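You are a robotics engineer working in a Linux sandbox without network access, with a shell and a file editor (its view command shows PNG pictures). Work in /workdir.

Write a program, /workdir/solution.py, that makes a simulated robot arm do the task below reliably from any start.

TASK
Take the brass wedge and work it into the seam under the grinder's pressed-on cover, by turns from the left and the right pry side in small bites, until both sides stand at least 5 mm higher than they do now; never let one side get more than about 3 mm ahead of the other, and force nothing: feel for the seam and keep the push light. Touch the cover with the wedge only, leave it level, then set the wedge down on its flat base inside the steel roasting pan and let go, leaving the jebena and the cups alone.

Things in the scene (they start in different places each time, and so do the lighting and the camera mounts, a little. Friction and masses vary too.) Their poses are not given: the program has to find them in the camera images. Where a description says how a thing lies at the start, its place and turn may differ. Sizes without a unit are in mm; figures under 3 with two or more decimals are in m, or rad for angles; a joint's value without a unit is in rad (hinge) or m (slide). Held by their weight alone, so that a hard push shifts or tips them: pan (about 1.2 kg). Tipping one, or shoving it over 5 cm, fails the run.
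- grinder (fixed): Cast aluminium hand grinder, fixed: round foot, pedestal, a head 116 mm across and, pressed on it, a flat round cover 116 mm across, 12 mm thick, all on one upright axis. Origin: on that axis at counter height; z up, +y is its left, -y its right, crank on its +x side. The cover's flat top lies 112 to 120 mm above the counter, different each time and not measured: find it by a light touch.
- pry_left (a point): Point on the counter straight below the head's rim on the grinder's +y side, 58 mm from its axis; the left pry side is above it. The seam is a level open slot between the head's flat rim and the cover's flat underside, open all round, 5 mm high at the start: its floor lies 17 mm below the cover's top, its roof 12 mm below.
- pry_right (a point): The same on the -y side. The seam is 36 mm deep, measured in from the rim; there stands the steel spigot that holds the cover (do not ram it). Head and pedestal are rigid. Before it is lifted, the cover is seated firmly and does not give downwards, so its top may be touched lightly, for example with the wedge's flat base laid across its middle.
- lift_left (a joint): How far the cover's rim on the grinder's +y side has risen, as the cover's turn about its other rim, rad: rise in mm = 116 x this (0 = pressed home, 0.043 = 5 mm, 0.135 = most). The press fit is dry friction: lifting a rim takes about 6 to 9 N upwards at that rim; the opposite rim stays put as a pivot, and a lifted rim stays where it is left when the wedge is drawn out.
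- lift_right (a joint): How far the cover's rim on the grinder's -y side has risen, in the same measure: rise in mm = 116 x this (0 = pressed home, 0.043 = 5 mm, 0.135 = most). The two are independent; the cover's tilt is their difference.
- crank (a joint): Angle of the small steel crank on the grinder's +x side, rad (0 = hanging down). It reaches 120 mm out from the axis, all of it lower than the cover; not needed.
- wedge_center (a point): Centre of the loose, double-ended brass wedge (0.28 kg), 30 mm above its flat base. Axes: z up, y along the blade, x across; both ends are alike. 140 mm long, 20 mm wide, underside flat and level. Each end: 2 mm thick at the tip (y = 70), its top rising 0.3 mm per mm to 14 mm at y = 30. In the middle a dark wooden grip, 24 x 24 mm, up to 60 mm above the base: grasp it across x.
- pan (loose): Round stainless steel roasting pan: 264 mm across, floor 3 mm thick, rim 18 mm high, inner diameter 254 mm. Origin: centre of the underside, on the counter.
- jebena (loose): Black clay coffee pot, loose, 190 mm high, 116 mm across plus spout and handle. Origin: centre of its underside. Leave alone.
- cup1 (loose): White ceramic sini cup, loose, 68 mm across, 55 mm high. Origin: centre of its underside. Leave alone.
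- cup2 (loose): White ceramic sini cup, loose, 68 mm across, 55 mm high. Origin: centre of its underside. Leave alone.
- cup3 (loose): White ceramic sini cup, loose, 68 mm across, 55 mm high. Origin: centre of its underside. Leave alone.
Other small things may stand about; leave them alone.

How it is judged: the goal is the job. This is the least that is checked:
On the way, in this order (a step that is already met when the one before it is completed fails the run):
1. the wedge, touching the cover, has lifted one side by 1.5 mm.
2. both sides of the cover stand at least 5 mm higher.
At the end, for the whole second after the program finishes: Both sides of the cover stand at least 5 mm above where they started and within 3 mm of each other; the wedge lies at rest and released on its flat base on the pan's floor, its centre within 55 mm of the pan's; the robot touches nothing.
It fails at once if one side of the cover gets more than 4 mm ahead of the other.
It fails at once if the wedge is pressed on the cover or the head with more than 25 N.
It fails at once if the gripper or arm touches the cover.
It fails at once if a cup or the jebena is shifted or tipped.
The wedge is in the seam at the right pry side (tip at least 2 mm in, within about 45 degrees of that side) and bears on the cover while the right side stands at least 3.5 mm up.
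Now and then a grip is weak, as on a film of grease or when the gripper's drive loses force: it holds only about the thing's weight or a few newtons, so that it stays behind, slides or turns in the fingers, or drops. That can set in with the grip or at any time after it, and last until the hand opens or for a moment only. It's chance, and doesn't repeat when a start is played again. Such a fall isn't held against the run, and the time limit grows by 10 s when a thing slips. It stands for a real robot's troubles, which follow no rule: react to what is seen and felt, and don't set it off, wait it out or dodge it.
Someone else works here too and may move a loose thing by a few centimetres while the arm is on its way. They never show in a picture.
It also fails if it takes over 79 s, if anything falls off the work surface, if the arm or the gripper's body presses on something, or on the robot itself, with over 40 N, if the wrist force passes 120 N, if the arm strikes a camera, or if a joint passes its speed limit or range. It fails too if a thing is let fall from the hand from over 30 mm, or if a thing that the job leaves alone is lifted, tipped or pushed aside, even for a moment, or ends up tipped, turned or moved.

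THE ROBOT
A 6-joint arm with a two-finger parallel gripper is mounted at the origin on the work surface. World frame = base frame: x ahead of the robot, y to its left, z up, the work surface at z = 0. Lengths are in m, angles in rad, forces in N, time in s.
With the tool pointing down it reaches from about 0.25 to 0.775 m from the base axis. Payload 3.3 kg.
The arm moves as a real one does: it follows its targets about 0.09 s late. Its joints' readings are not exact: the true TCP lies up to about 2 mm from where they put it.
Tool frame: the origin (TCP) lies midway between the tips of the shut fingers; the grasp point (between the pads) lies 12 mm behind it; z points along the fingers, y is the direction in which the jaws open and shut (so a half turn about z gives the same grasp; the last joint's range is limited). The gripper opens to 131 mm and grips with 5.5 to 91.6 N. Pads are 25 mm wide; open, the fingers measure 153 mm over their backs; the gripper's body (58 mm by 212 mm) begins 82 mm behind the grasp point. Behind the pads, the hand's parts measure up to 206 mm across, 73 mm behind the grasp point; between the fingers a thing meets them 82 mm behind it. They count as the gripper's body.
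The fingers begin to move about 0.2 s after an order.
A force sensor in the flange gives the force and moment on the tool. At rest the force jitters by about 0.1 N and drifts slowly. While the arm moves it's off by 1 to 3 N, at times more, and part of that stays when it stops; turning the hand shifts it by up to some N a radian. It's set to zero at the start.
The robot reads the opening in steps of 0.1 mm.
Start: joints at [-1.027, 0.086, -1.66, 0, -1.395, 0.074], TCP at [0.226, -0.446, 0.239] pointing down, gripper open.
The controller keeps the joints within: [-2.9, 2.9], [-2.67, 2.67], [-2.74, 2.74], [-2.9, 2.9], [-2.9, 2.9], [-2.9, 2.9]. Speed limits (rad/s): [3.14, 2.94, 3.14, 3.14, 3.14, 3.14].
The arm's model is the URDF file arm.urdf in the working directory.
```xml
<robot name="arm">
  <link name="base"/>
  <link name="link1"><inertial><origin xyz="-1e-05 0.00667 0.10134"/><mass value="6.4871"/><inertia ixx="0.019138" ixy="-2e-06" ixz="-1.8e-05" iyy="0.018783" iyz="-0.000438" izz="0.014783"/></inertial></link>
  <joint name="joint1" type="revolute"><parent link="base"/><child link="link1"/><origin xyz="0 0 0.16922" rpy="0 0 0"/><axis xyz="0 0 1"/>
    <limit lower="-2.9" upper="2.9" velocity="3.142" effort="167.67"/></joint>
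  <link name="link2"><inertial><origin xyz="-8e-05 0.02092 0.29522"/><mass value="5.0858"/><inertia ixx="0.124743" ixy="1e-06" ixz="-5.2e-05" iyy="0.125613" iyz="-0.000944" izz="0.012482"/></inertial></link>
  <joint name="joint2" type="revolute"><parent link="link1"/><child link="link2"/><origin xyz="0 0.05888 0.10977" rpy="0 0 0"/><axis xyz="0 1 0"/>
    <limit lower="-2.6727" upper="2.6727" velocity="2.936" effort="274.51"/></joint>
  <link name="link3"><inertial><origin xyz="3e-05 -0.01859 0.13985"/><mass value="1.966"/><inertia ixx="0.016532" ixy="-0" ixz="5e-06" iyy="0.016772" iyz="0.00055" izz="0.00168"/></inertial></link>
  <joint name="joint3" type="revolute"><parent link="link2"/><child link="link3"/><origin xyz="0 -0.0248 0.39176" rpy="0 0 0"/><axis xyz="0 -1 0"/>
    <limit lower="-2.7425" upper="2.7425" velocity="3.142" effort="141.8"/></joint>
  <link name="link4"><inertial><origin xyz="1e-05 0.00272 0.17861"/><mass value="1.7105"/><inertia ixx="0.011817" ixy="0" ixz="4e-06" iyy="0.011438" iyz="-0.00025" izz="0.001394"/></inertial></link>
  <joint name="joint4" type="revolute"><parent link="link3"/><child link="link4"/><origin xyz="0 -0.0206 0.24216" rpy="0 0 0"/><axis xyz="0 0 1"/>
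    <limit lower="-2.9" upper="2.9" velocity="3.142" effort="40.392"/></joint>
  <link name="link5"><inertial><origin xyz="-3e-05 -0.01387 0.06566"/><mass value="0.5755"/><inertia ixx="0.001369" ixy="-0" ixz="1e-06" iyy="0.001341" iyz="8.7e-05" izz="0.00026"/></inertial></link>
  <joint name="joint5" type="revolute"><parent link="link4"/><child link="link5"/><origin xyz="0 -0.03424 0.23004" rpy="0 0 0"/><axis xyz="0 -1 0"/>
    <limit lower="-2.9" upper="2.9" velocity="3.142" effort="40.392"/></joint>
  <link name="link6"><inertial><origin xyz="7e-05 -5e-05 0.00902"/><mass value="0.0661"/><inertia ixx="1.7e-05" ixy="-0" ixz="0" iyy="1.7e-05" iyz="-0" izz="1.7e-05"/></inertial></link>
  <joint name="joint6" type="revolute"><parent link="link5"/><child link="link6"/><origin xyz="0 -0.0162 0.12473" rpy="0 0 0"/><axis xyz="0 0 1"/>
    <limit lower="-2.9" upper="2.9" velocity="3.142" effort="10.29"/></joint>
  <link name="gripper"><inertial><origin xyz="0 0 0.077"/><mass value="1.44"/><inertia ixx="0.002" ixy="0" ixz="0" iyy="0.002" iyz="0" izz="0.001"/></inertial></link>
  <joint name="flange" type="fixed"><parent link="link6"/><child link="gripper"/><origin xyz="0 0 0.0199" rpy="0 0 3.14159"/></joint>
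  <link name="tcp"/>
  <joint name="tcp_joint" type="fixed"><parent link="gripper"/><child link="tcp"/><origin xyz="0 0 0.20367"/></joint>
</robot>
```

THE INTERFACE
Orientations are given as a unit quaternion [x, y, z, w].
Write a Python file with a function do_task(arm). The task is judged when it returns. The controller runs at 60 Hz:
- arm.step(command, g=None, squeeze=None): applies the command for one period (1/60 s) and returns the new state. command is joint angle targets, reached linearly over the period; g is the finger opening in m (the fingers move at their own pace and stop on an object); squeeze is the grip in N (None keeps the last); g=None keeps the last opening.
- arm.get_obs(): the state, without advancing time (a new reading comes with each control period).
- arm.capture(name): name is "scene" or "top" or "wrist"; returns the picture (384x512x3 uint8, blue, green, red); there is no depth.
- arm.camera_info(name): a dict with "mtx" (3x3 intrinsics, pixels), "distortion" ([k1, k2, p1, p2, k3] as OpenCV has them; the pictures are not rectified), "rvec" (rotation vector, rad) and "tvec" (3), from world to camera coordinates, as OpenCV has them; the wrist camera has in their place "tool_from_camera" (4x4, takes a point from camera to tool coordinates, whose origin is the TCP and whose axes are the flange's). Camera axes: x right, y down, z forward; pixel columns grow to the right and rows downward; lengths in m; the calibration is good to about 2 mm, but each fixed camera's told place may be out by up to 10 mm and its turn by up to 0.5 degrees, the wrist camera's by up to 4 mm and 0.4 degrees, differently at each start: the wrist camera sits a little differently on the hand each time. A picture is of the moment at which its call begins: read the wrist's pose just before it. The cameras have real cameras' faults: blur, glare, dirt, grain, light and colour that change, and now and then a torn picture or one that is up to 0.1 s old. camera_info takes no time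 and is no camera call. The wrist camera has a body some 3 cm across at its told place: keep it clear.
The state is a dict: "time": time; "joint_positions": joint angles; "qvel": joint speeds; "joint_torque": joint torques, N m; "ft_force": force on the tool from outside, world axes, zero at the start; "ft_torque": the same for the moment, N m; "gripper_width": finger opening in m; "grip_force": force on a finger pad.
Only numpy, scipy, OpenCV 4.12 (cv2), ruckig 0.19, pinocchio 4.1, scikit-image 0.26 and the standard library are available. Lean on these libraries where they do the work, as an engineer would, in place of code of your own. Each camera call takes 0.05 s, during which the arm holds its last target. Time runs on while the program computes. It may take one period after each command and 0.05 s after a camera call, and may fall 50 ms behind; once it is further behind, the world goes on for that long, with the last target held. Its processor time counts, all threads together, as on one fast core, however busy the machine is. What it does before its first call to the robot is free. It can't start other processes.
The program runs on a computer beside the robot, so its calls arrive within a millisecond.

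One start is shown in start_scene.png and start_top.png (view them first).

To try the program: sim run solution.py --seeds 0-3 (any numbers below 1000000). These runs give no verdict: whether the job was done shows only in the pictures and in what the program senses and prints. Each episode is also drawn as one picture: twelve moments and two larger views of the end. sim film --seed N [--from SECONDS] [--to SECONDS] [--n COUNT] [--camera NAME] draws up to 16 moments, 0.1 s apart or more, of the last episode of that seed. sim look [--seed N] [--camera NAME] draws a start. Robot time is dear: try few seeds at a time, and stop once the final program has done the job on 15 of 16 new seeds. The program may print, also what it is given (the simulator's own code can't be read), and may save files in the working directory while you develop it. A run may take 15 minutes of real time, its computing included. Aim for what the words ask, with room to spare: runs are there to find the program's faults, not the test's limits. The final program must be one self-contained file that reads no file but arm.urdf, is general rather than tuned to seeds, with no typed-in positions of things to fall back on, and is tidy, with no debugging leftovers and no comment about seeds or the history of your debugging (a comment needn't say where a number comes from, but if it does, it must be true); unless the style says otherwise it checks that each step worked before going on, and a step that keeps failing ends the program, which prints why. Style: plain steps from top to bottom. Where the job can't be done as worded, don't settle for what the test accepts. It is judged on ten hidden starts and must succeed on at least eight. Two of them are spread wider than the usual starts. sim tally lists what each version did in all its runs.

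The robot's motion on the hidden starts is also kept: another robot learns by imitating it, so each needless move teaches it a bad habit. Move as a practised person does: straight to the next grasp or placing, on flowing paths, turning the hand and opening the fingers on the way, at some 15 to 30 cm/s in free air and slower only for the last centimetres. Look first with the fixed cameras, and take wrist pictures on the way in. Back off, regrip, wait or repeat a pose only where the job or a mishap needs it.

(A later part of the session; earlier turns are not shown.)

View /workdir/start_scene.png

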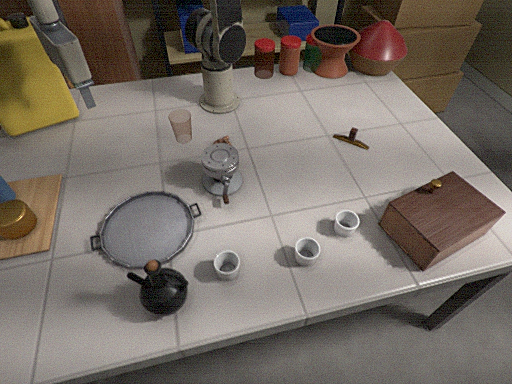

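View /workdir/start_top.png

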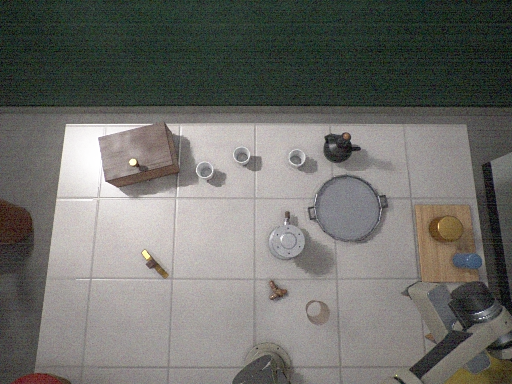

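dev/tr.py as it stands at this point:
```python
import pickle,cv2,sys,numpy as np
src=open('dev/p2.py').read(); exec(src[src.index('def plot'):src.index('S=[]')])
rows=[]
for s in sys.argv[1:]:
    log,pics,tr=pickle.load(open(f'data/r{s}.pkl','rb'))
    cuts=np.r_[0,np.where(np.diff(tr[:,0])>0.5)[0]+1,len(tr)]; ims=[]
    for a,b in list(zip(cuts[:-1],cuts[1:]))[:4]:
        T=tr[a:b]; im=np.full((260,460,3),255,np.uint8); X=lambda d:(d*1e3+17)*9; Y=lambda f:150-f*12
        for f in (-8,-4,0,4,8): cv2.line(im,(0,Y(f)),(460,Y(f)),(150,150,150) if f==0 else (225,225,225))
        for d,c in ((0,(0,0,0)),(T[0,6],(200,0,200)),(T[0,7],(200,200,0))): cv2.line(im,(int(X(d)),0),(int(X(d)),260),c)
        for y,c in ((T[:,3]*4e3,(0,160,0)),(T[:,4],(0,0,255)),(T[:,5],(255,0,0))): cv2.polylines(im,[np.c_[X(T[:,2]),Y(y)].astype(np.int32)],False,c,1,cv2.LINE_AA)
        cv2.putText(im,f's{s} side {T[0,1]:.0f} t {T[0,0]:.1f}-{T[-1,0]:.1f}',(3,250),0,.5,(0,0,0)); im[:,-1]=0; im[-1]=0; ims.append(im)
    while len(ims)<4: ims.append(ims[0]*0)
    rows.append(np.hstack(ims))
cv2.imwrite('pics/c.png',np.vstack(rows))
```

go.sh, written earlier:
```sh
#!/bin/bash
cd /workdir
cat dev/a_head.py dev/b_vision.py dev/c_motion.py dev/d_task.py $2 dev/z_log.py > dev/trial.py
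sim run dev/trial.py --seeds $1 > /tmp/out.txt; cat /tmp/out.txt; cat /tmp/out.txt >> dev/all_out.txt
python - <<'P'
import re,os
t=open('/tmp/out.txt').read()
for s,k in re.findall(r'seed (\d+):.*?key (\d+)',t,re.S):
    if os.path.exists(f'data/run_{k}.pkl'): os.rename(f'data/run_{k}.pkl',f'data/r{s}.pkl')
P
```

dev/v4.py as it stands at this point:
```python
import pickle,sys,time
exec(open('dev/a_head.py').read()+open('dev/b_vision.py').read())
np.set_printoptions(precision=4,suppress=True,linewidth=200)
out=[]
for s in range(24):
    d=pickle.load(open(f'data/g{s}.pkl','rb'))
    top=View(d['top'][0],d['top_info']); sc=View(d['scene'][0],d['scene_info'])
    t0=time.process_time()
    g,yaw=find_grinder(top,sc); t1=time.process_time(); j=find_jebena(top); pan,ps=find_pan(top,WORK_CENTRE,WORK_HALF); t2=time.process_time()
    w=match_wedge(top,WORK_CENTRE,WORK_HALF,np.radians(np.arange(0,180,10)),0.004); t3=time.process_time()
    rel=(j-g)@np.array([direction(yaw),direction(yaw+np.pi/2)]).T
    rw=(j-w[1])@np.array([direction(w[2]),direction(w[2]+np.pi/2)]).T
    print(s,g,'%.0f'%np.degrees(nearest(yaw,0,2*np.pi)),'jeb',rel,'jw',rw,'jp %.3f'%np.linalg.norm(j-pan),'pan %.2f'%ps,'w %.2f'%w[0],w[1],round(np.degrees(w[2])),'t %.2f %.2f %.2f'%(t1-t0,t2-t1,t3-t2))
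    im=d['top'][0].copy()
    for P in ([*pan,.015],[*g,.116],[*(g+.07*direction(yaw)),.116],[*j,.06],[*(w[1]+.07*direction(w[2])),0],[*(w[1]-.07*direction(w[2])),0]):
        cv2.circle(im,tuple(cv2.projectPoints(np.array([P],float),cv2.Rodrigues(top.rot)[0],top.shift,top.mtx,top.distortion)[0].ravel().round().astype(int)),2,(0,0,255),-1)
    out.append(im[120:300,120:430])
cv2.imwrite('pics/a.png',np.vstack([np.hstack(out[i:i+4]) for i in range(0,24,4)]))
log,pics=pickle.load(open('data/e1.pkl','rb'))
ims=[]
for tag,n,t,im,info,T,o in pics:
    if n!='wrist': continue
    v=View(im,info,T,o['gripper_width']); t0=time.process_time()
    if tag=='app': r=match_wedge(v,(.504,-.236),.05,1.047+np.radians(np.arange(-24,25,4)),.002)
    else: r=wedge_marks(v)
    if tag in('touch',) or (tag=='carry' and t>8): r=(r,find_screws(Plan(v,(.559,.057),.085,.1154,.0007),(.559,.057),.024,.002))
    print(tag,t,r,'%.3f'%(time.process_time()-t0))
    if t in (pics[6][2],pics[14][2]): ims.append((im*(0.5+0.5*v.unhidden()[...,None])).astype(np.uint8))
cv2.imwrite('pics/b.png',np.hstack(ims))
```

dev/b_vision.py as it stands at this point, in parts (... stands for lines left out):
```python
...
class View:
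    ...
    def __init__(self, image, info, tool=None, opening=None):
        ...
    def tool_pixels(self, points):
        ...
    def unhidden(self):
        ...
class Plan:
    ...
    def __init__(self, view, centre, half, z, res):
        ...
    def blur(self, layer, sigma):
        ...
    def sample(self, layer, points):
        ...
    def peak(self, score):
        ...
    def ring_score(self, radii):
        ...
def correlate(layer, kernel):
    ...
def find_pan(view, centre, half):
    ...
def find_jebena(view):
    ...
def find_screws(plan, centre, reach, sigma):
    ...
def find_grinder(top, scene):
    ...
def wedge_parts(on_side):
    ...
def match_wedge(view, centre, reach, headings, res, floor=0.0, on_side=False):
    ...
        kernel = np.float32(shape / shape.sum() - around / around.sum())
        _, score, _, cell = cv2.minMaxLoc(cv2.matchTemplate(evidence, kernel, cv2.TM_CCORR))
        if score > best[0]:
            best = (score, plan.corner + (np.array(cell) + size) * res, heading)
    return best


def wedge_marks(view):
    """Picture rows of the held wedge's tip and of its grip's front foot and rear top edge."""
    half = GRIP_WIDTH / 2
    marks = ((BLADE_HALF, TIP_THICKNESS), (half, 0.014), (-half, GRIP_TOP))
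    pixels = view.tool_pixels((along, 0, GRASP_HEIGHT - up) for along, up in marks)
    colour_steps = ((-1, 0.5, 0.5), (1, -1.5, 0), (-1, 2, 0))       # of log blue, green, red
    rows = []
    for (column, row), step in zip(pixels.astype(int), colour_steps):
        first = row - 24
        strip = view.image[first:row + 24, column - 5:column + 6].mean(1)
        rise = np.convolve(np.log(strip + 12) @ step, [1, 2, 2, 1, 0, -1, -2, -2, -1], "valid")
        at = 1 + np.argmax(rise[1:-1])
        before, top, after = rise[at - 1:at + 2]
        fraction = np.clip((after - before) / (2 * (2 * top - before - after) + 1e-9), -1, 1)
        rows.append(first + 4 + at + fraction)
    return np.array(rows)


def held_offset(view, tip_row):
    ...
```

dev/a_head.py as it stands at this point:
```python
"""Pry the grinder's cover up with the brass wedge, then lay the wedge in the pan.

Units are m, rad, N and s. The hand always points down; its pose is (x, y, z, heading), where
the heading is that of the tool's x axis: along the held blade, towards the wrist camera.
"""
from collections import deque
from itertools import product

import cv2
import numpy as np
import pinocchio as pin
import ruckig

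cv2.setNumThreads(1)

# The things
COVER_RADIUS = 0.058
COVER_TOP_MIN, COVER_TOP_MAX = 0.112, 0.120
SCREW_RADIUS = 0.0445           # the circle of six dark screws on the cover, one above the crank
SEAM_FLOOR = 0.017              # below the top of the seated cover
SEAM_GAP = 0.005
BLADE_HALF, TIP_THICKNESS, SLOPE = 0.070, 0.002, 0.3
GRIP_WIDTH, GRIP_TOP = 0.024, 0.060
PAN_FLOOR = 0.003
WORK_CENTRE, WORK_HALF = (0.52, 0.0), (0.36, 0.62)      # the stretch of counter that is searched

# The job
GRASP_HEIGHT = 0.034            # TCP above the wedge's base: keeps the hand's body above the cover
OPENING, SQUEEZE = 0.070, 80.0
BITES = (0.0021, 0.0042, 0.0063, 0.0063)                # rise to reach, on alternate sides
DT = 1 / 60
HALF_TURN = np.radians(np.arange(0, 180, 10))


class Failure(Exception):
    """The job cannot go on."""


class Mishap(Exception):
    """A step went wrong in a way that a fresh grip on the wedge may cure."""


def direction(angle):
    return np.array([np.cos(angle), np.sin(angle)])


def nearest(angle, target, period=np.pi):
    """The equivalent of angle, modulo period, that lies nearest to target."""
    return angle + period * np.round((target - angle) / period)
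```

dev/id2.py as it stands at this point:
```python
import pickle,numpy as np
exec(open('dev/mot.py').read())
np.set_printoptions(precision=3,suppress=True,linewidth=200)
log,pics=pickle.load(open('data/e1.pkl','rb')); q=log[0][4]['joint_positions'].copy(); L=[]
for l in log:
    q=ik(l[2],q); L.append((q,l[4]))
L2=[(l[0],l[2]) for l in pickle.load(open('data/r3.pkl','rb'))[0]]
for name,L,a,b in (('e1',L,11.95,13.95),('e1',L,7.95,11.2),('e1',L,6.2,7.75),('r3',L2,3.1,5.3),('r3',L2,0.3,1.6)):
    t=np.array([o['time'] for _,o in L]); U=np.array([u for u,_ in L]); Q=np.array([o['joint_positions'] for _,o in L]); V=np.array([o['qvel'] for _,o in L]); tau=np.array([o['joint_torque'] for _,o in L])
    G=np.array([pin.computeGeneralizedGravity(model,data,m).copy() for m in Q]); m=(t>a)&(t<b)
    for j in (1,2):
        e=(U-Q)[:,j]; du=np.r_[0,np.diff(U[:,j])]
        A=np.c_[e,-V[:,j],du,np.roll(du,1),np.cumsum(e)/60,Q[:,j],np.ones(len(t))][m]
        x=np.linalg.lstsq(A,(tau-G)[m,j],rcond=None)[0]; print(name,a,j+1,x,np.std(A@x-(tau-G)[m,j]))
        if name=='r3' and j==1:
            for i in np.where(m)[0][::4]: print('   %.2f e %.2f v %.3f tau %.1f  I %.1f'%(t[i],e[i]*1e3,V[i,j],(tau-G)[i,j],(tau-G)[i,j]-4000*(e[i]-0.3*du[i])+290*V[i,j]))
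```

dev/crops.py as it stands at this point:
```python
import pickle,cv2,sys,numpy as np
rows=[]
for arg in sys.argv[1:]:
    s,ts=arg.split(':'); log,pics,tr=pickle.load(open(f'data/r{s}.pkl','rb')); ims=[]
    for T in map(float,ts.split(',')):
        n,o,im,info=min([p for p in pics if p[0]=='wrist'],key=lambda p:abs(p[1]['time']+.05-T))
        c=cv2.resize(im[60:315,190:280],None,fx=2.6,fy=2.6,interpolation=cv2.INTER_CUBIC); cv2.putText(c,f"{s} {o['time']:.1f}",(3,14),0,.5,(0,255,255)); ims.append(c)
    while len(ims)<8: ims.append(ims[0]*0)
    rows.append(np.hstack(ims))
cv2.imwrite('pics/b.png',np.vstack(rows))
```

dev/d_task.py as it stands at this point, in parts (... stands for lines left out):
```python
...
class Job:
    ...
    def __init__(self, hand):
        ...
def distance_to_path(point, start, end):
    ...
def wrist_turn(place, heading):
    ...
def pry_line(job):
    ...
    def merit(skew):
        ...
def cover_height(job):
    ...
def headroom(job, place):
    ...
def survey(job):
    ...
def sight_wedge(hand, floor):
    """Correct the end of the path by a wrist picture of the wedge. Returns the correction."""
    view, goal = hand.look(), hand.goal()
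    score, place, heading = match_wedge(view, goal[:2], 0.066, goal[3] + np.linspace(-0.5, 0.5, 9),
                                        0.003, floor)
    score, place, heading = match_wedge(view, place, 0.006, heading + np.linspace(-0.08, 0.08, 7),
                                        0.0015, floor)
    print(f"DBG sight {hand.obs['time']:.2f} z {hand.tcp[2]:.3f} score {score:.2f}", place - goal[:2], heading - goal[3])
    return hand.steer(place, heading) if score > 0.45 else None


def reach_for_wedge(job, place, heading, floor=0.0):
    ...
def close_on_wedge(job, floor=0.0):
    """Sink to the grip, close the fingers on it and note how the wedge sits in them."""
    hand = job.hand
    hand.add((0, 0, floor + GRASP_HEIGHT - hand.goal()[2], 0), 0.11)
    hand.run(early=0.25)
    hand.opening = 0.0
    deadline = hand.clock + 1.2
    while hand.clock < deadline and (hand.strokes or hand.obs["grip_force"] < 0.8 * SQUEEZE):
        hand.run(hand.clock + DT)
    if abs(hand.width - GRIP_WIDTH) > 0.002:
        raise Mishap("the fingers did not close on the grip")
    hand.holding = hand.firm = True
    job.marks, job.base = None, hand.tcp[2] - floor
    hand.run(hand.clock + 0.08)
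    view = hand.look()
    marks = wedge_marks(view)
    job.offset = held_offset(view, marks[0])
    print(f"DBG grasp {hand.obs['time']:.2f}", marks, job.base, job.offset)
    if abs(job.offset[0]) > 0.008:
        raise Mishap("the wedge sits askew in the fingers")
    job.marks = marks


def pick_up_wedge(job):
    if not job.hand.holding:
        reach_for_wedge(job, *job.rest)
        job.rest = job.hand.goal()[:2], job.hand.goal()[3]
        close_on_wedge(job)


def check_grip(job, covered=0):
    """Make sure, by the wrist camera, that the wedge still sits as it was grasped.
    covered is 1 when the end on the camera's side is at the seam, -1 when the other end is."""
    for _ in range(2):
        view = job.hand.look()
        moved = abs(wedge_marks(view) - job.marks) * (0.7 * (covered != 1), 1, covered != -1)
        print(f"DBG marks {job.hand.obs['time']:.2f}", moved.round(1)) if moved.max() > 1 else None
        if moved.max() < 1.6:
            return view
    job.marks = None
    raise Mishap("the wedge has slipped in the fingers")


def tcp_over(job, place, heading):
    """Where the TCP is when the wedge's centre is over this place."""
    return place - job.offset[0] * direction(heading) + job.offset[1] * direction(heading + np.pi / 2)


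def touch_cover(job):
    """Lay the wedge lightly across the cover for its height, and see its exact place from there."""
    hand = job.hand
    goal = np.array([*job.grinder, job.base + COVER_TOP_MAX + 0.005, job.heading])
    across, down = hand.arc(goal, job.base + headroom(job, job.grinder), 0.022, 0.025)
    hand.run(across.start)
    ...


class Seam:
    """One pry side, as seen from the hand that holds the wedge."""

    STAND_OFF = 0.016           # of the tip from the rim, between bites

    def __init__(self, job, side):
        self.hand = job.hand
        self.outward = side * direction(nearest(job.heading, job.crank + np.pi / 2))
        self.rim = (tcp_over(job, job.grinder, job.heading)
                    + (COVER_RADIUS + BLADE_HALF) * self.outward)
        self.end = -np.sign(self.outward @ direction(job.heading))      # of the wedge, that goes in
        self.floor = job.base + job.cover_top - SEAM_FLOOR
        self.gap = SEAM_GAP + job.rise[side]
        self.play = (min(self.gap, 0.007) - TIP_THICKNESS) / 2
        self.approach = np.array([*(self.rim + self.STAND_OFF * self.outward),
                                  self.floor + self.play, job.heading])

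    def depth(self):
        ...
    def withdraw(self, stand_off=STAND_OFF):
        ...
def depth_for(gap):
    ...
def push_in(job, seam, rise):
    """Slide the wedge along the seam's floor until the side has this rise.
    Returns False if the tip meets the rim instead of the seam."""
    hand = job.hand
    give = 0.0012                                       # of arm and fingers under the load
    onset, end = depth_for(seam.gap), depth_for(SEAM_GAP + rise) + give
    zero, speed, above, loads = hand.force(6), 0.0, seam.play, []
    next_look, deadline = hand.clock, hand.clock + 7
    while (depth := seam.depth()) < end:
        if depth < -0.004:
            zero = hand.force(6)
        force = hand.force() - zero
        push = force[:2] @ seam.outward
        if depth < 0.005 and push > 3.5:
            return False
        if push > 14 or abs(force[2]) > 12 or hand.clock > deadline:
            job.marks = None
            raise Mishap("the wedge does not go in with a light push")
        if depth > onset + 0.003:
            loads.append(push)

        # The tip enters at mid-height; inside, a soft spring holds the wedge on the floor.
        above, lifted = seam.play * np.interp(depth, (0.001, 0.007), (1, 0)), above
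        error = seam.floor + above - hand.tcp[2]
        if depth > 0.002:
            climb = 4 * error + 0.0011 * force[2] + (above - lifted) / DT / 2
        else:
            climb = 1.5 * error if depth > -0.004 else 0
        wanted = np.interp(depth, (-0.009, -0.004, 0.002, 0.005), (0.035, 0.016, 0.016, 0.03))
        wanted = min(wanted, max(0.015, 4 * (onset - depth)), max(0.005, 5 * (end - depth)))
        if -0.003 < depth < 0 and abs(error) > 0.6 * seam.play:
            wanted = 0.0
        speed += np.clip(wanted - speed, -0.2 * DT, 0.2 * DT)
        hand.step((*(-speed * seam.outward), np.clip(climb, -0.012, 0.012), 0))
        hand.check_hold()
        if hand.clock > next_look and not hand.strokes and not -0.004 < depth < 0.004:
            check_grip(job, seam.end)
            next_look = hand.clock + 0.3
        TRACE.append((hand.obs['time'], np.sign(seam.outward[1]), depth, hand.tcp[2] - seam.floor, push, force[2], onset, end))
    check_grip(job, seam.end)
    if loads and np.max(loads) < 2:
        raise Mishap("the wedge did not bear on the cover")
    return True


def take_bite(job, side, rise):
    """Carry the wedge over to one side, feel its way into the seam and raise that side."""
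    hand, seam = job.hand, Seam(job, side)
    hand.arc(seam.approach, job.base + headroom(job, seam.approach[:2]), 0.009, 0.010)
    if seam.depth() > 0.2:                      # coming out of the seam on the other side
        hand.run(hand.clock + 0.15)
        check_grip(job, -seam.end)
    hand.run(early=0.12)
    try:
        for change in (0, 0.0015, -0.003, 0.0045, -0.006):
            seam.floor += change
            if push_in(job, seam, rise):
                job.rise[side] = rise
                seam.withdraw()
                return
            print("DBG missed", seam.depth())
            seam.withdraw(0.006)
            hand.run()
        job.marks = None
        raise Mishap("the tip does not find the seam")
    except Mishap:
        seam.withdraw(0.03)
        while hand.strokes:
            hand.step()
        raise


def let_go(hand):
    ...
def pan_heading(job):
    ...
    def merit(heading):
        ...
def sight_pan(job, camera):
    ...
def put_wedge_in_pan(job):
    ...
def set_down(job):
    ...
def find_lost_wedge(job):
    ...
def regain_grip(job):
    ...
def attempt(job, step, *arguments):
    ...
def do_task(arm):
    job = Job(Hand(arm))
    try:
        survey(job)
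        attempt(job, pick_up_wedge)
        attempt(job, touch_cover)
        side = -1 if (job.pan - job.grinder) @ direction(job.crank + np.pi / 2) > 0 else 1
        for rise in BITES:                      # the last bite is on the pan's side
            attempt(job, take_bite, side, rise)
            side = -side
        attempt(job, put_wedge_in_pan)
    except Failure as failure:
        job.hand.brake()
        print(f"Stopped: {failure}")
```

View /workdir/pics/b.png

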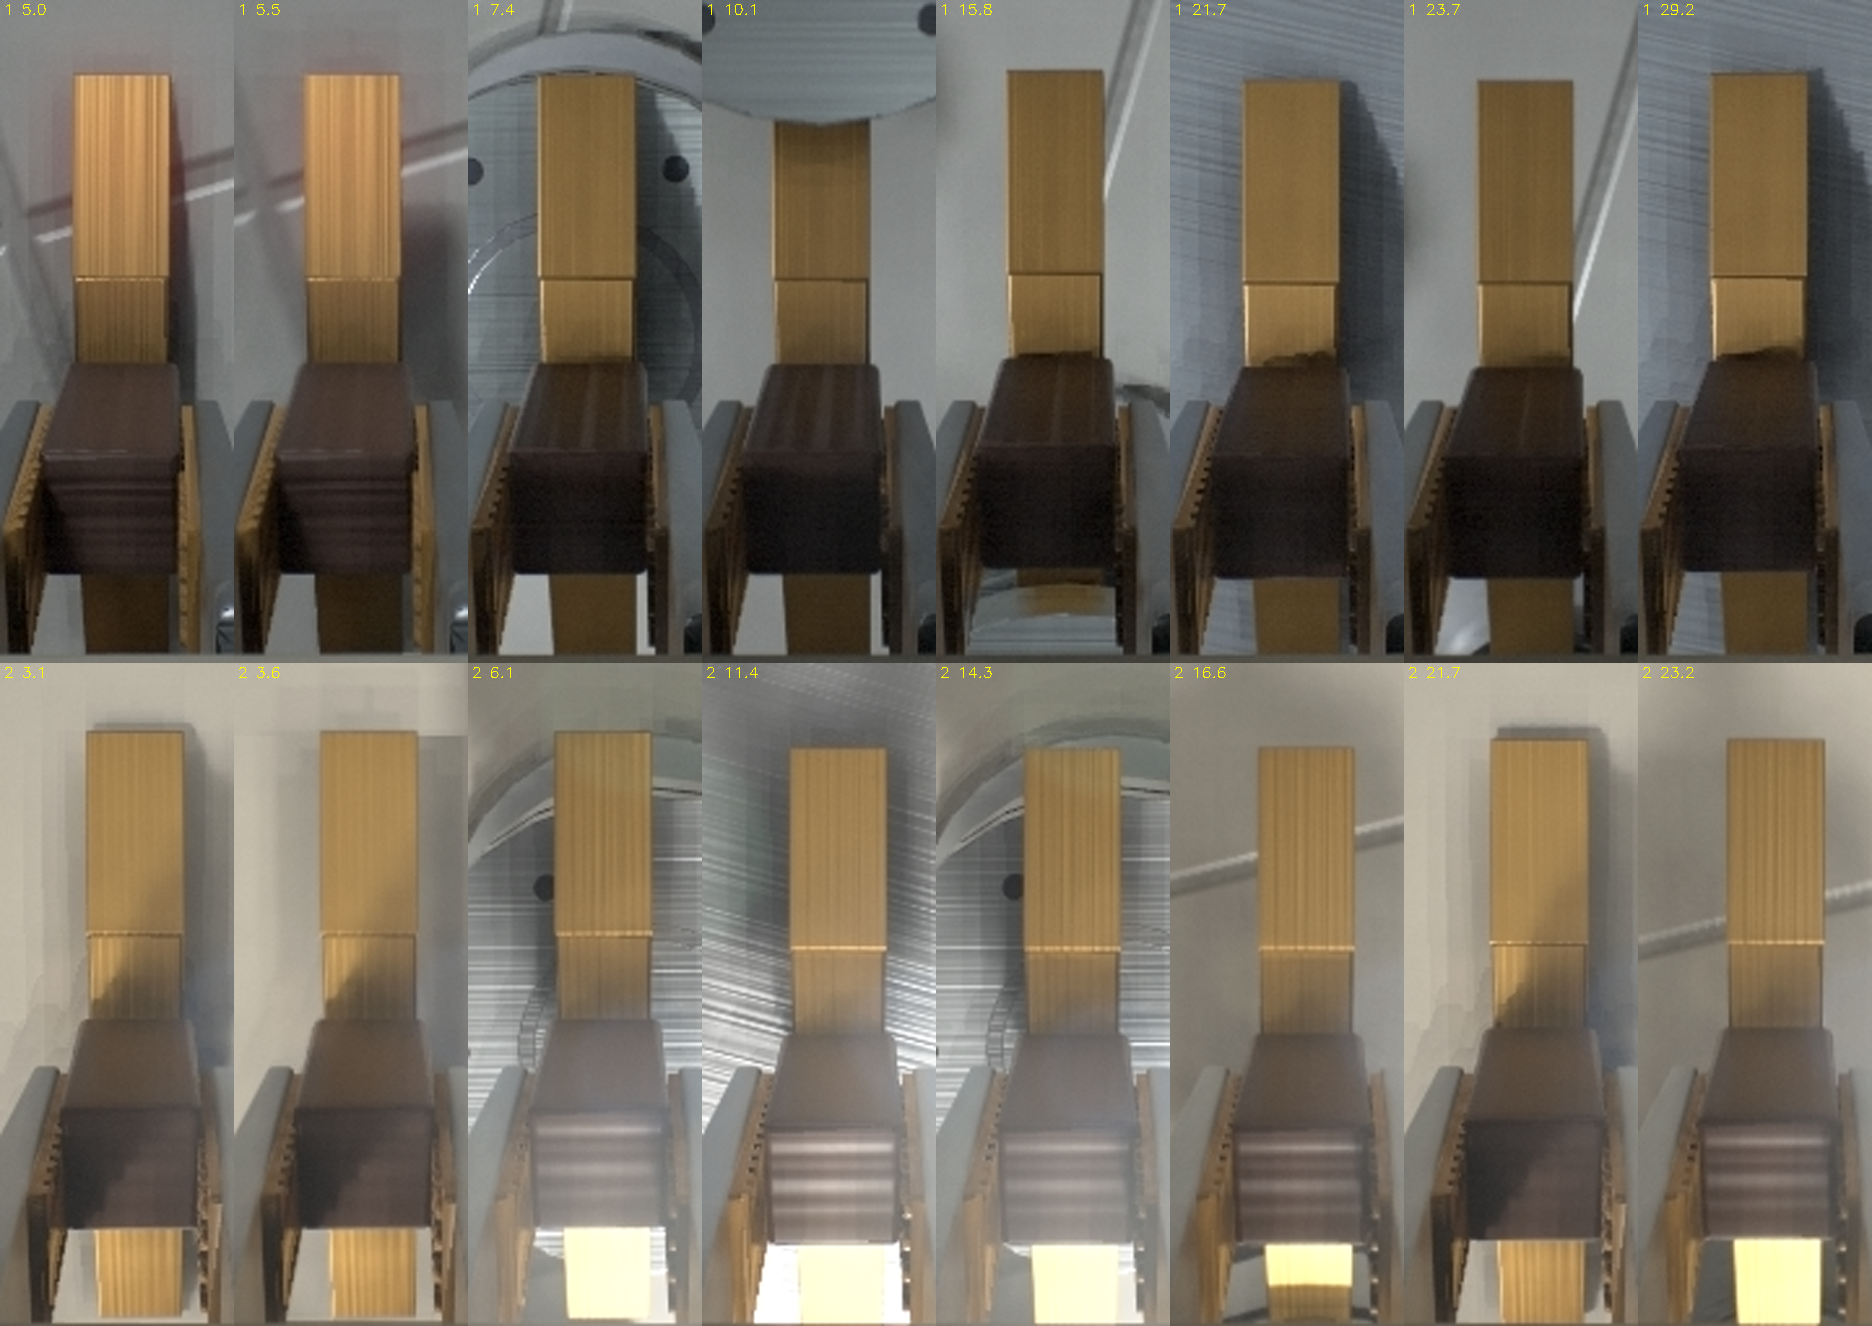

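```bash
cd /workdir; python - <<'E'
s=open('dev/b_vision.py').read()
i=s.index("def wedge_marks")
s=s[:i]+'''def held_across(view):
    """Where the camera puts the held blade's centre line, along the tool's y axis."""
    acrosses = np.linspace(-0.02, 0.02, 81)
    columns, rows = view.tool_pixels((0.05, y, GRASP_HEIGHT - 0.008) for y in acrosses).T
    row = int(rows.mean())
    blue, green, red = np.log(view.image[row - 10:row + 10].mean(0) + 12).T
    warmth = np.interp(columns, np.arange(len(blue)), (green + red) / 2 - blue)
    return np.median(acrosses[warmth > (warmth.min() + warmth.max()) / 2])


def held_along(view, tip_row):
    """Where the camera puts the held wedge's centre, along the tool's x axis."""
    alongs = np.linspace(0.02, -0.02, 9)
    rows = view.tool_pixels((BLADE_HALF + x, 0, GRASP_HEIGHT - TIP_THICKNESS) for x in alongs)[:, 1]
    return np.interp(tip_row, rows, alongs)


def wedge_marks(view, across):
    """Three marks on the held wedge: its tip, the line where its slope ends and the far top edge
    of its grip. For each, picture rows and how strongly the mark shows in them."""
    places = ((BLADE_HALF, TIP_THICKNESS), (0.030, 0.014), (-GRIP_WIDTH / 2, GRIP_TOP))
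    pixels = view.tool_pixels((along, across, GRASP_HEIGHT - up) for along, up in places)
    tip, line, grip = (np.log(view.image[:, column - 9:column + 10].mean(1) + 12)
                       for column in pixels[:, 0].astype(int))
    strengths = (gaussian_filter1d(tip @ (-1, 0.5, 0.5), 1.5, order=1),
                 gaussian_filter1d(gaussian_filter1d(line.mean(1), 0.7, order=2) ** 2, 1.2) ** 0.5,
                 gaussian_filter1d(grip @ (-1, 2, 0), 1.5, order=1))
    marks = []
    for strength, row in zip(strengths, pixels[:, 1]):
        rows = row + np.arange(-20, 20, 0.1)
        marks.append((rows, CubicSpline(np.arange(len(strength)), strength)(rows)))
    return marks


'''
open('dev/b_vision.py','w').write(s)
h=open('dev/a_head.py').read()
h=h.replace("import ruckig\n","import ruckig\nfrom scipy.interpolate import CubicSpline\nfrom scipy.ndimage import gaussian_filter1d\n")
open('dev/a_head.py','w').write(h)
E
cat > dev/mk.py <<'E'
import pickle,sys
exec(open('dev/mot.py').read()); exec(open('dev/a_head.py').read()+open('dev/b_vision.py').read())
np.set_printoptions(precision=2,suppress=True,linewidth=200)
for s in sys.argv[1:]:
    log,pics,tr=pickle.load(open(f'data/r{s}.pkl','rb')); ref=None; print('seed',s)
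    for n,o,im,info in pics:
        if n!='wrist': continue
        if o['grip_force']<1: ref=None; continue
        v=View(im,info,fk(o['joint_positions']),o['gripper_width'])
        if ref is None: ac=held_across(v)
        m=wedge_marks(v,ac); rows=np.array([r[x.argmax()] for r,x in m]); mx=np.array([x.max() for r,x in m])
        if ref is None: ref=rows; print('  ref',rows)
        at=np.array([x[abs(r-q)<.6].max() for (r,x),q in zip(m,ref)])
        print('  %.2f'%o['time'],rows-ref,'max',mx,'at/max',at/mx,'grip %.0f'%o['grip_force'],'med %.3f'%np.median(m[1][1]))
E
python dev/mk.py 1 2 0 | awk 'NR<135'
```

```text
seed 1
  ref [ 87.8  166.71 280.96]
  4.95 [0. 0. 0.] max [0.08 0.19 0.06] at/max [1. 1. 1.] grip 80 med 0.025
  5.45 [0.  0.3 0.5] max [0.08 0.09 0.05] at/max [1. 1. 1.] grip 80 med 0.025
  7.42 [ 0.6  0.6 -0.8] max [0.11 0.26 0.22] at/max [1.   1.   0.99] grip 80 med 0.024
  8.58 [ 1.2  0.5 -0.8] max [0.1  0.19 0.2 ] at/max [0.95 1.   1.  ] grip 80 med 0.024
  8.93 [ 1.3  0.4 -0.8] max [0.09 0.14 0.2 ] at/max [0.94 1.   0.99] grip 80 med 0.024
  9.77 [ 9.8  0.6 -0.7] max [0.1  0.18 0.2 ] at/max [0.01 1.   0.99] grip 80 med 0.023
  10.12 [19.2  0.4 -0.8] max [0.09 0.2  0.21] at/max [0.01 1.   0.99] grip 80 med 0.024
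  10.47 [-20.    0.2  -0.6] max [0.  0.2 0.2] at/max [-0.19  1.    1.  ] grip 80 med 0.024
  10.82 [-20.7   0.2  -0.7] max [0.01 0.23 0.21] at/max [-0.06  1.    1.  ] grip 80 med 0.025
  10.90 [-20.5   0.2  -0.7] max [0.01 0.27 0.21] at/max [-0.18  1.    1.  ] grip 80 med 0.024
  11.48 [ 1.4  0.5 -0.8] max [0.1  0.19 0.2 ] at/max [0.93 1.   0.99] grip 80 med 0.024
  13.12 [ 1.5  0.4 -0.8] max [0.1  0.36 0.23] at/max [0.88 1.   0.99] grip 80 med 0.024
  13.47 [ 1.7  0.5 -0.8] max [0.1  0.17 0.22] at/max [0.84 1.   0.99] grip 80 med 0.024
  14.10 [ 1.7  0.5 -0.9] max [0.1  0.22 0.22] at/max [0.84 1.   0.99] grip 80 med 0.024
  14.45 [ 1.6  0.5 -0.9] max [0.11 0.27 0.24] at/max [0.87 1.   0.99] grip 80 med 0.025
  14.80 [ 0.7 -0.8 -1.4] max [0.11 0.26 0.23] at/max [1.   1.   0.91] grip 80 med 0.025
  15.15 [ 0.7 -0.8 -1.3] max [0.11 0.26 0.21] at/max [1.   1.   0.92] grip 80 med 0.024
  15.50 [ 0.7 -0.8 -1.3] max [0.11 0.25 0.17] at/max [0.99 1.   0.92] grip 80 med 0.025
  15.82 [-0.6 -1.5 -3.1] max [0.1  0.28 0.17] at/max [1.   0.91 0.35] grip 80 med 0.025
  15.87 [-0.6 -1.5 -3.2] max [0.1  0.28 0.17] at/max [1.   0.89 0.34] grip 80 med 0.024
  ref [ 90.69 169.01 281.46]
  21.70 [0. 0. 0.] max [0.11 0.22 0.2 ] at/max [1. 1. 1.] grip 80 med 0.024
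  23.68 [ 0.6 -1.   0.4] max [0.1  0.18 0.22] at/max [1.   0.98 1.  ] grip 80 med 0.023
  23.73 [ 0.6 -1.   0.4] max [0.1  0.17 0.23] at/max [1.   0.98 1.  ] grip 80 med 0.024
  ref [ 87.79 166.01 279.26]
  29.17 [0. 0. 0.] max [0.11 0.45 0.21] at/max [1. 1. 1.] grip 80 med 0.025
  31.15 [ 0.7  0.1 -0. ] max [0.1  0.23 0.22] at/max [1. 1. 1.] grip 80 med 0.024
  31.20 [ 0.6  0.1 -0. ] max [0.1  0.28 0.23] at/max [1. 1. 1.] grip 80 med 0.024
  ref [ 88.29 165.81 279.36]
  36.60 [0. 0. 0.] max [0.11 0.35 0.21] at/max [1. 1. 1.] grip 80 med 0.025
  38.58 [ 0.6  0.1 -0.2] max [0.1  0.23 0.23] at/max [1. 1. 1.] grip 80 med 0.025
  38.63 [ 0.5  0.1 -0.1] max [0.1  0.25 0.22] at/max [1. 1. 1.] grip 80 med 0.024
seed 2
  ref [ 85.8  163.52 276.77]
  3.07 [0. 0. 0.] max [0.08 0.16 0.22] at/max [1. 1. 1.] grip 80 med 0.026
  3.57 [ 0.3 -0.1 -0. ] max [0.08 0.09 0.21] at/max [1. 1. 1.] grip 80 med 0.026
  6.12 [ 0.3  0.3 -0.5] max [0.07 0.14 0.13] at/max [1. 1. 1.] grip 80 med 0.025
  6.17 [ 0.3  0.2 -0.3] max [0.07 0.15 0.13] at/max [1. 1. 1.] grip 80 med 0.025
  ref [ 91.91 168.92 282.67]
  11.40 [0. 0. 0.] max [0.08 0.22 0.11] at/max [1. 1. 1.] grip 80 med 0.025
  11.88 [-0.4  0.1 -0.7] max [0.08 0.18 0.08] at/max [1.   1.   0.99] grip 80 med 0.025
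  14.27 [0.8 0.2 0.1] max [0.08 0.17 0.12] at/max [0.99 1.   1.  ] grip 80 med 0.025
  15.47 [ 0.8  0.2 -0.1] max [0.07 0.13 0.16] at/max [1. 1. 1.] grip 80 med 0.024
  15.82 [ 0.9  0.3 -0.2] max [0.07 0.11 0.15] at/max [0.99 1.   1.  ] grip 80 med 0.024
  16.60 [ 0.6  0.1 -0.2] max [0.07 0.16 0.22] at/max [1. 1. 1.] grip 80 med 0.024
  16.65 [ 0.6  0.1 -0.3] max [0.07 0.15 0.23] at/max [1. 1. 1.] grip 80 med 0.024
  ref [ 88.7  167.82 281.17]
  21.68 [0. 0. 0.] max [0.08 0.18 0.21] at/max [1. 1. 1.] grip 80 med 0.025
  23.22 [ 0.7 -0.8 -0.8] max [0.08 0.19 0.23] at/max [1.   0.99 1.  ] grip 71 med 0.025
  23.27 [ 0.7 -0.8 -0.7] max [0.08 0.2  0.23] at/max [1. 1. 1.] grip 71 med 0.025
  ref [ 86.71 166.22 278.47]
  28.10 [0. 0. 0.] max [0.08 0.11 0.21] at/max [1. 1. 1.] grip 80 med 0.026
  29.63 [ 0.7 -1.2 -0.4] max [0.08 0.17 0.16] at/max [1.   0.95 1.  ] grip 80 med 0.024
  29.68 [ 0.7 -1.1 -0.4] max [0.08 0.2  0.16] at/max [1.   0.94 1.  ] grip 80 med 0.025
  ref [ 86.01 164.82 277.97]
  34.53 [0. 0. 0.] max [0.08 0.22 0.21] at/max [1. 1. 1.] grip 80 med 0.025
  36.07 [ 0.5 -0.8 -0.5] max [0.08 0.24 0.17] at/max [1.   0.99 1.  ] grip 80 med 0.024
  36.12 [ 0.5 -0.7 -0.5] max [0.07 0.26 0.15] at/max [1.   0.99 1.  ] grip 80 med 0.024
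seed 0
  ref [ 87.5  166.92 280.16]
  3.02 [0. 0. 0.] max [0.05 0.22 0.18] at/max [1. 1. 1.] grip 80 med 0.027
  3.52 [ 0.7  0.  -0.1] max [0.08 0.16 0.21] at/max [1. 1. 1.] grip 80 med 0.027
  5.55 [-0.2 -0.2  0.1] max [0.09 0.28 0.2 ] at/max [1. 1. 1.] grip 80 med 0.027
  6.75 [ 0.9 -0.2 -0.4] max [0.09 0.17 0.17] at/max [0.98 1.   1.  ] grip 80 med 0.027
  7.12 [ 1.  -0.6 -0.5] max [0.08 0.09 0.17] at/max [0.98 1.   1.  ] grip 80 med 0.027
  7.70 [ 0.9 -0.4 -0.3] max [0.08 0.11 0.17] at/max [0.99 1.   1.  ] grip 80 med 0.027
  8.07 [ 0.8 -0.2 -0.2] max [0.09 0.16 0.17] at/max [0.99 1.   1.  ] grip 80 med 0.027
  8.43 [ 0.3 -0.4 -0.3] max [0.08 0.09 0.18] at/max [1. 1. 1.] grip 80 med 0.027
  8.78 [ 0.4 -0.3 -0.4] max [0.08 0.12 0.16] at/max [1. 1. 1.] grip 80 med 0.027
  8.92 [ 0.4 -0.2 -0.5] max [0.08 0.15 0.14] at/max [1. 1. 1.] grip 80 med 0.027
  9.50 [ 0.7 -0.4 -0.4] max [0.08 0.11 0.16] at/max [0.99 1.   1.  ] grip 80 med 0.027
  11.15 [ 0.8 -0.3 -0.2] max [0.09 0.2  0.2 ] at/max [1. 1. 1.] grip 80 med 0.027
  11.50 [ 0.8 -0.5 -0.3] max [0.09 0.15 0.2 ] at/max [0.99 1.   1.  ] grip 80 med 0.026
  12.12 [10.2 -0.4 -0.2] max [0.1  0.18 0.2 ] at/max [-0.  1.  1.] grip 80 med 0.026
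  12.47 [19.5 -0.3 -0.2] max [0.08 0.19 0.17] at/max [-0.  1.  1.] grip 80 med 0.027
  12.82 [16.2 -0.4 -0.2] max [0.   0.22 0.2 ] at/max [0.66 1.   1.  ] grip 80 med 0.027
  13.17 [-20.4  -0.4  -0.1] max [0.   0.21 0.2 ] at/max [0.22 1.   1.  ] grip 80 med 0.027
  13.52 [-13.4  -0.4  -0.1] max [0.  0.2 0.2] at/max [0.05 1.   1.  ] grip 80 med 0.028
  13.87 [-7.5 -0.2 -0. ] max [0.   0.28 0.21] at/max [0.07 1.   1.  ] grip 80 med 0.028
  13.92 [-6.6 -0.3  0. ] max [0.   0.23 0.21] at/max [0.05 1.   1.  ] grip 80 med 0.028
  14.57 [ 0.6 -0.4 -0.3] max [0.08 0.17 0.19] at/max [1. 1. 1.] grip 80 med 0.027
  16.23 [ 0.9 -0.3 -0.4] max [0.09 0.14 0.17] at/max [0.99 1.   1.  ] grip 80 med 0.027
  16.58 [ 1.  -0.5 -0.4] max [0.09 0.12 0.2 ] at/max [0.98 1.   1.  ] grip 80 med 0.027
  17.22 [ 0.9 -0.4 -0.4] max [0.08 0.11 0.16] at/max [0.99 1.   1.  ] grip 80 med 0.027
  17.58 [ 0.4 -0.6 -0.3] max [0.08 0.09 0.19] at/max [1. 1. 1.] grip 80 med 0.027
  17.95 [ 0.6 -0.3 -0.6] max [0.08 0.15 0.14] at/max [1. 1. 1.] grip 80 med 0.027
  18.32 [ 0.6 -0.5 -0.8] max [0.08 0.11 0.13] at/max [1.   1.   0.97] grip 80 med 0.027
  18.68 [ 0.6 -0.5 -0.4] max [0.08 0.1  0.14] at/max [1. 1. 1.] grip 80 med 0.027
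  19.05 [ 0.5 -0.3 -0.2] max [0.08 0.16 0.2 ] at/max [1. 1. 1.] grip 80 med 0.027
  19.15 [ 0.5 -0.2 -0.2] max [0.08 0.17 0.19] at/max [1. 1. 1.] grip 80 med 0.027
  19.88 [ 0.9 -0.5 -0.5] max [0.08 0.1  0.17] at/max [0.99 1.   1.  ] grip 80 med 0.027
  21.55 [ 0.8 -0.4 -0.3] max [0.08 0.18 0.19] at/max [0.99 1.   1.  ] grip 80 med 0.027
  21.92 [ 0.7 -0.5 -0.3] max [0.09 0.14 0.19] at/max [1. 1. 1.] grip 80 med 0.027
  22.52 [10.4 -0.4 -0.2] max [0.1  0.17 0.2 ] at/max [-0.  1.  1.] grip 80 med 0.026
  22.88 [14.7 -0.5 -0.4] max [0.   0.13 0.17] at/max [0.34 1.   1.  ] grip 80 med 0.027
  23.25 [-13.9  -0.4  -0.3] max [0.   0.16 0.2 ] at/max [0.06 1.   1.  ] grip 80 med 0.027
  23.62 [-5.3 -0.3  0. ] max [0.   0.24 0.21] at/max [0.13 1.   1.  ] grip 80 med 0.028
  23.98 [ 1.6 -0.5 -0.1] max [0.   0.13 0.21] at/max [0.87 1.   1.  ] grip 80 med 0.028
  24.25 [ 8.  -0.2  0. ] max [0.01 0.25 0.2 ] at/max [-0.41  1.    1.  ] grip 80 med 0.028
  32.22 [ 0.5 -0.3 -0.2] max [0.09 0.19 0.15] at/max [1. 1. 1.] grip 80 med 0.026
```

```bash
cd /workdir; python - <<'E'
s=open('dev/d_task.py').read()
def sub(a,b,new):
    global s
    i=s.index(a); j=s.index(b,i) if b else len(s); s=s[:i]+new+s[j:]
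def rep(a,b):
    global s
    assert a in s,a
    s=s.replace(a,b)
rep('''    marks = wedge_marks(view)
    job.offset = held_offset(view, marks[0])
''','''    across = held_across(view)
    marks = [rows[strength.argmax()] for rows, strength in wedge_marks(view, across)]
    job.offset = held_along(view, marks[0]), across
''')
rep('''marks, job.base, job.offset)''','''np.array(marks), np.array([job.base, *job.offset]))''')
sub("def check_grip","def tcp_over",'''def check_grip(job, covered=0):
    """Make sure, by the wrist camera, that the wedge still sits as it was grasped.
    covered is 1 when the end on the camera's side is at the seam, -1 when the other end is."""
    in_sight = (covered != 1, True, covered != -1)
    for _ in range(2):
        view, moved = job.hand.look(), False
        for (rows, strength), row, usable in zip(wedge_marks(view, job.offset[1]), job.marks, in_sight):
            in_place = strength[abs(rows - row) < 1.5].max(initial=0)
            if covered == 1:                    # the cover's rim comes in from above
                strength = strength[rows > row - 3]
            moved |= usable and in_place < max(0.55 * strength.max(), 0.02)
            if usable and in_place < 0.8 * strength.max(): print(f"DBG marks {job.hand.obs['time']:.2f} row {row:.0f} {in_place / strength.max():.2f} {strength.max():.2f}")
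        if not moved:
            return view
    job.marks = None
    raise Mishap("the wedge has slipped in the fingers")


''')
rep("if score > 0.45 else None","if score > 0.36 else None")
rep("    def __init__(self, job, side):\n        self.hand = job.hand\n","    def __init__(self, job, side, risen=0.0):\n        self.hand, self.side = job.hand, side\n")
rep("self.gap = SEAM_GAP + job.rise[side]","self.gap = SEAM_GAP + risen")
rep("    zero, speed, above, loads = hand.force(6), 0.0, seam.play, []","    zero, speed, above = hand.force(6), 0.0, seam.play")
rep('''        if depth > onset + 0.003:
            loads.append(push)
''','''        if push > 2:
            job.rise[seam.side] = max(job.rise[seam.side], rise - SLOPE * (end - depth))
''')
rep("    if loads and np.max(loads) < 2:\n","    if job.rise[seam.side] < rise - 0.0006:\n        job.marks = None\n")
rep("climb = 1.5 * error if depth > -0.004 else 0","climb = error * np.interp(depth, (-0.010, -0.003), (0, 2.5))")
rep("def take_bite(job, side, rise):","def take_bite(job, side, risen, rise):")
rep("job.hand, Seam(job, side)","job.hand, Seam(job, side, risen)")
rep("                job.rise[side] = rise\n","")
rep('''        for rise in BITES:                      # the last bite is on the pan's side
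            attempt(job, take_bite, side, rise)
''','''        for risen, rise in BITES:               # the last bite is on the pan's side
            attempt(job, take_bite, side, risen, rise)
''')
open('dev/d_task.py','w').write(s)
s=open('dev/a_head.py').read()
sub("BITES =","DT =","BITES = ((0.0, 0.0022), (0.0, 0.0043), (0.0022, 0.0064), (0.0043, 0.0064))    # rise before, after\n")
open('dev/a_head.py','w').write(s)
E
dev/go.sh 1-2 dev/y_measure.py;  dev/go.sh 20 dev/y_measure.py; dev/go.sh 11 dev/y_measure.py; python dev/tr.py 1 2 20 11
```

View /workdir/pics/c.png

```text
seed 1: ran (38.12 s, 0.2 s of it while the program computed)
  peaks (forces smoothed over 0.04 s; joint_speed as a share of its limit): {'wrist_N': 10.94, 'joint_speed': 0.23}
  printed:
    DBG sight 3.48 z 0.175 score 0.64 [ 0.0045 -0.0105] 0.07166666666666666
    DBG sight 3.84 z 0.115 score 0.77 [0. 0.] 0.0
    DBG grasp 4.89 [ 87.8955 166.7139 281.1586] [ 0.0328 -0.0004 -0.0017]
    DBG touch 7.36 top 0.1184 [ 0.0087 -0.0091] 0.781364757575001 0.9930540782779674 4
    MEASURED rise side -1 7.12
    MEASURED rise side 1 6.5
    DBG pan top 31.73 0.65 [-0.  0.]
    DBG pan wrist 34.02 0.50 [ 0.012 -0.02 ]
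    DBG pan wrist 36.62 0.47 [0.    0.004]
    DBG final 0.930510401725769 [ 0.002 -0.002]
    key 1004710 end 36.675
seed 2: ran (36.59 s, 0.12 s of it while the program computed)
  peaks (forces smoothed over 0.04 s; joint_speed as a share of its limit): {'wrist_N': 15.17, 'joint_speed': 0.38}; upsets: ['wedge was moved 19 mm at 1.6 s']
  printed:
    DBG sight 1.68 z 0.173 score 0.62 [ 0.0045 -0.0045] 0.026666666666666616
    DBG sight 2.03 z 0.115 score 0.65 [0. 0.] 0.0
    DBG grasp 3.08 [ 85.9045 163.5234 276.7706] [0.0328 0.0006 0.0008]
    DBG touch 6.13 top 0.1135 [-0.01    0.0031] 0.5518625507156386 0.9920565343278976 4
    MEASURED rise side 1 5.98
    MEASURED rise side -1 6.79
    DBG pan top 30.98 0.60 [0. 0.]
    DBG pan wrist 32.60 0.54 [-0.016  0.   ]
    DBG pan wrist 35.18 0.42 [0.    0.004]
    DBG final 0.5893595218658447 [-0.002 -0.006]
    key 621024 end 35.2333
seed 1 drawn, picture: /workdir/pics/film_37_1.png
seed 2 drawn, picture: /workdir/pics/film_37_2.png
2 run
seed 20: ran (41.57 s, 0.08 s of it while the program computed)
  peaks (forces smoothed over 0.04 s; joint_speed as a share of its limit): {'wrist_N': 11.72, 'joint_speed': 0.29}; upsets: ['wedge was moved 26 mm at 2.8 s']
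  printed:
    DBG sight 3.25 z 0.173 score 0.77 [-0.0255  0.024 ] -0.053333333333333344
    DBG sight 3.62 z 0.114 score 0.87 [0.     0.0015] 0.0
    DBG grasp 4.67 [ 80.9068 158.9255 272.0728] [0.033  0.0033 0.0005]
    DBG touch 8.00 top 0.1130 [-0.0003  0.0091] 0.4359639854970596 1.0006188524342883 4
    MEASURED rise side -1 6.57
    MEASURED rise side 1 6.21
    DBG pan top 35.42 0.57 [ 0.    -0.004]
    DBG pan wrist 37.57 0.58 [-0.004  0.016]
    DBG pan wrist 40.13 0.44 [ 0.004 -0.028]
    DBG final 0.9299454689025879 [-0.004  0.026]
    key 526524 end 40.1833
seed 20 drawn, picture: /workdir/pics/film_38_20.png
1 run
seed 11: ran (44.89 s, 0.17 s of it while the program computed)
  peaks (forces smoothed over 0.04 s; joint_speed as a share of its limit): {'wrist_N': 11.09, 'joint_speed': 0.52}
  printed:
    DBG sight 1.39 z 0.175 score 0.80 [0.009  0.0045] 0.05333333333333323
    DBG sight 1.74 z 0.115 score 0.87 [ 0.     -0.0015] 0.0
    DBG grasp 2.79 [ 84.3065 161.4259 272.8745] [0.0329 0.0015 0.0013]
    DBG touch 5.81 top 0.1127 [0.009  0.0051] -0.007671221983609384 0.9854701415820651 4
    DBG marks 8.74 row 84 0.31 0.11
    DBG marks 8.74 row 161 0.37 0.12
    DBG marks 8.79 row 84 0.07 0.11
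    DBG marks 8.79 row 161 0.15 0.17
    9.6 s, take_bite: the wedge has slipped in the fingers
    DBG sight 13.18 z 0.033 score 0.79 [-0.0045 -0.0045] 0.0
    DBG grasp 13.91 [ 85.9065 163.3259 275.1745] [0.0326 0.0006 0.0013]
    MEASURED rise side 1 6.14
    MEASURED rise side -1 7.09
    DBG pan top 38.48 0.65 [0. 0.]
    DBG pan wrist 40.88 0.55 [0. 0.]
    DBG pan wrist 43.44 0.48 [0.008 0.016]
    DBG final 0.8551800847053528 [-0.01  -0.016]
    key 947704 end 43.4917
seed 11 drawn, picture: /workdir/pics/film_39_11.png
1 run
```

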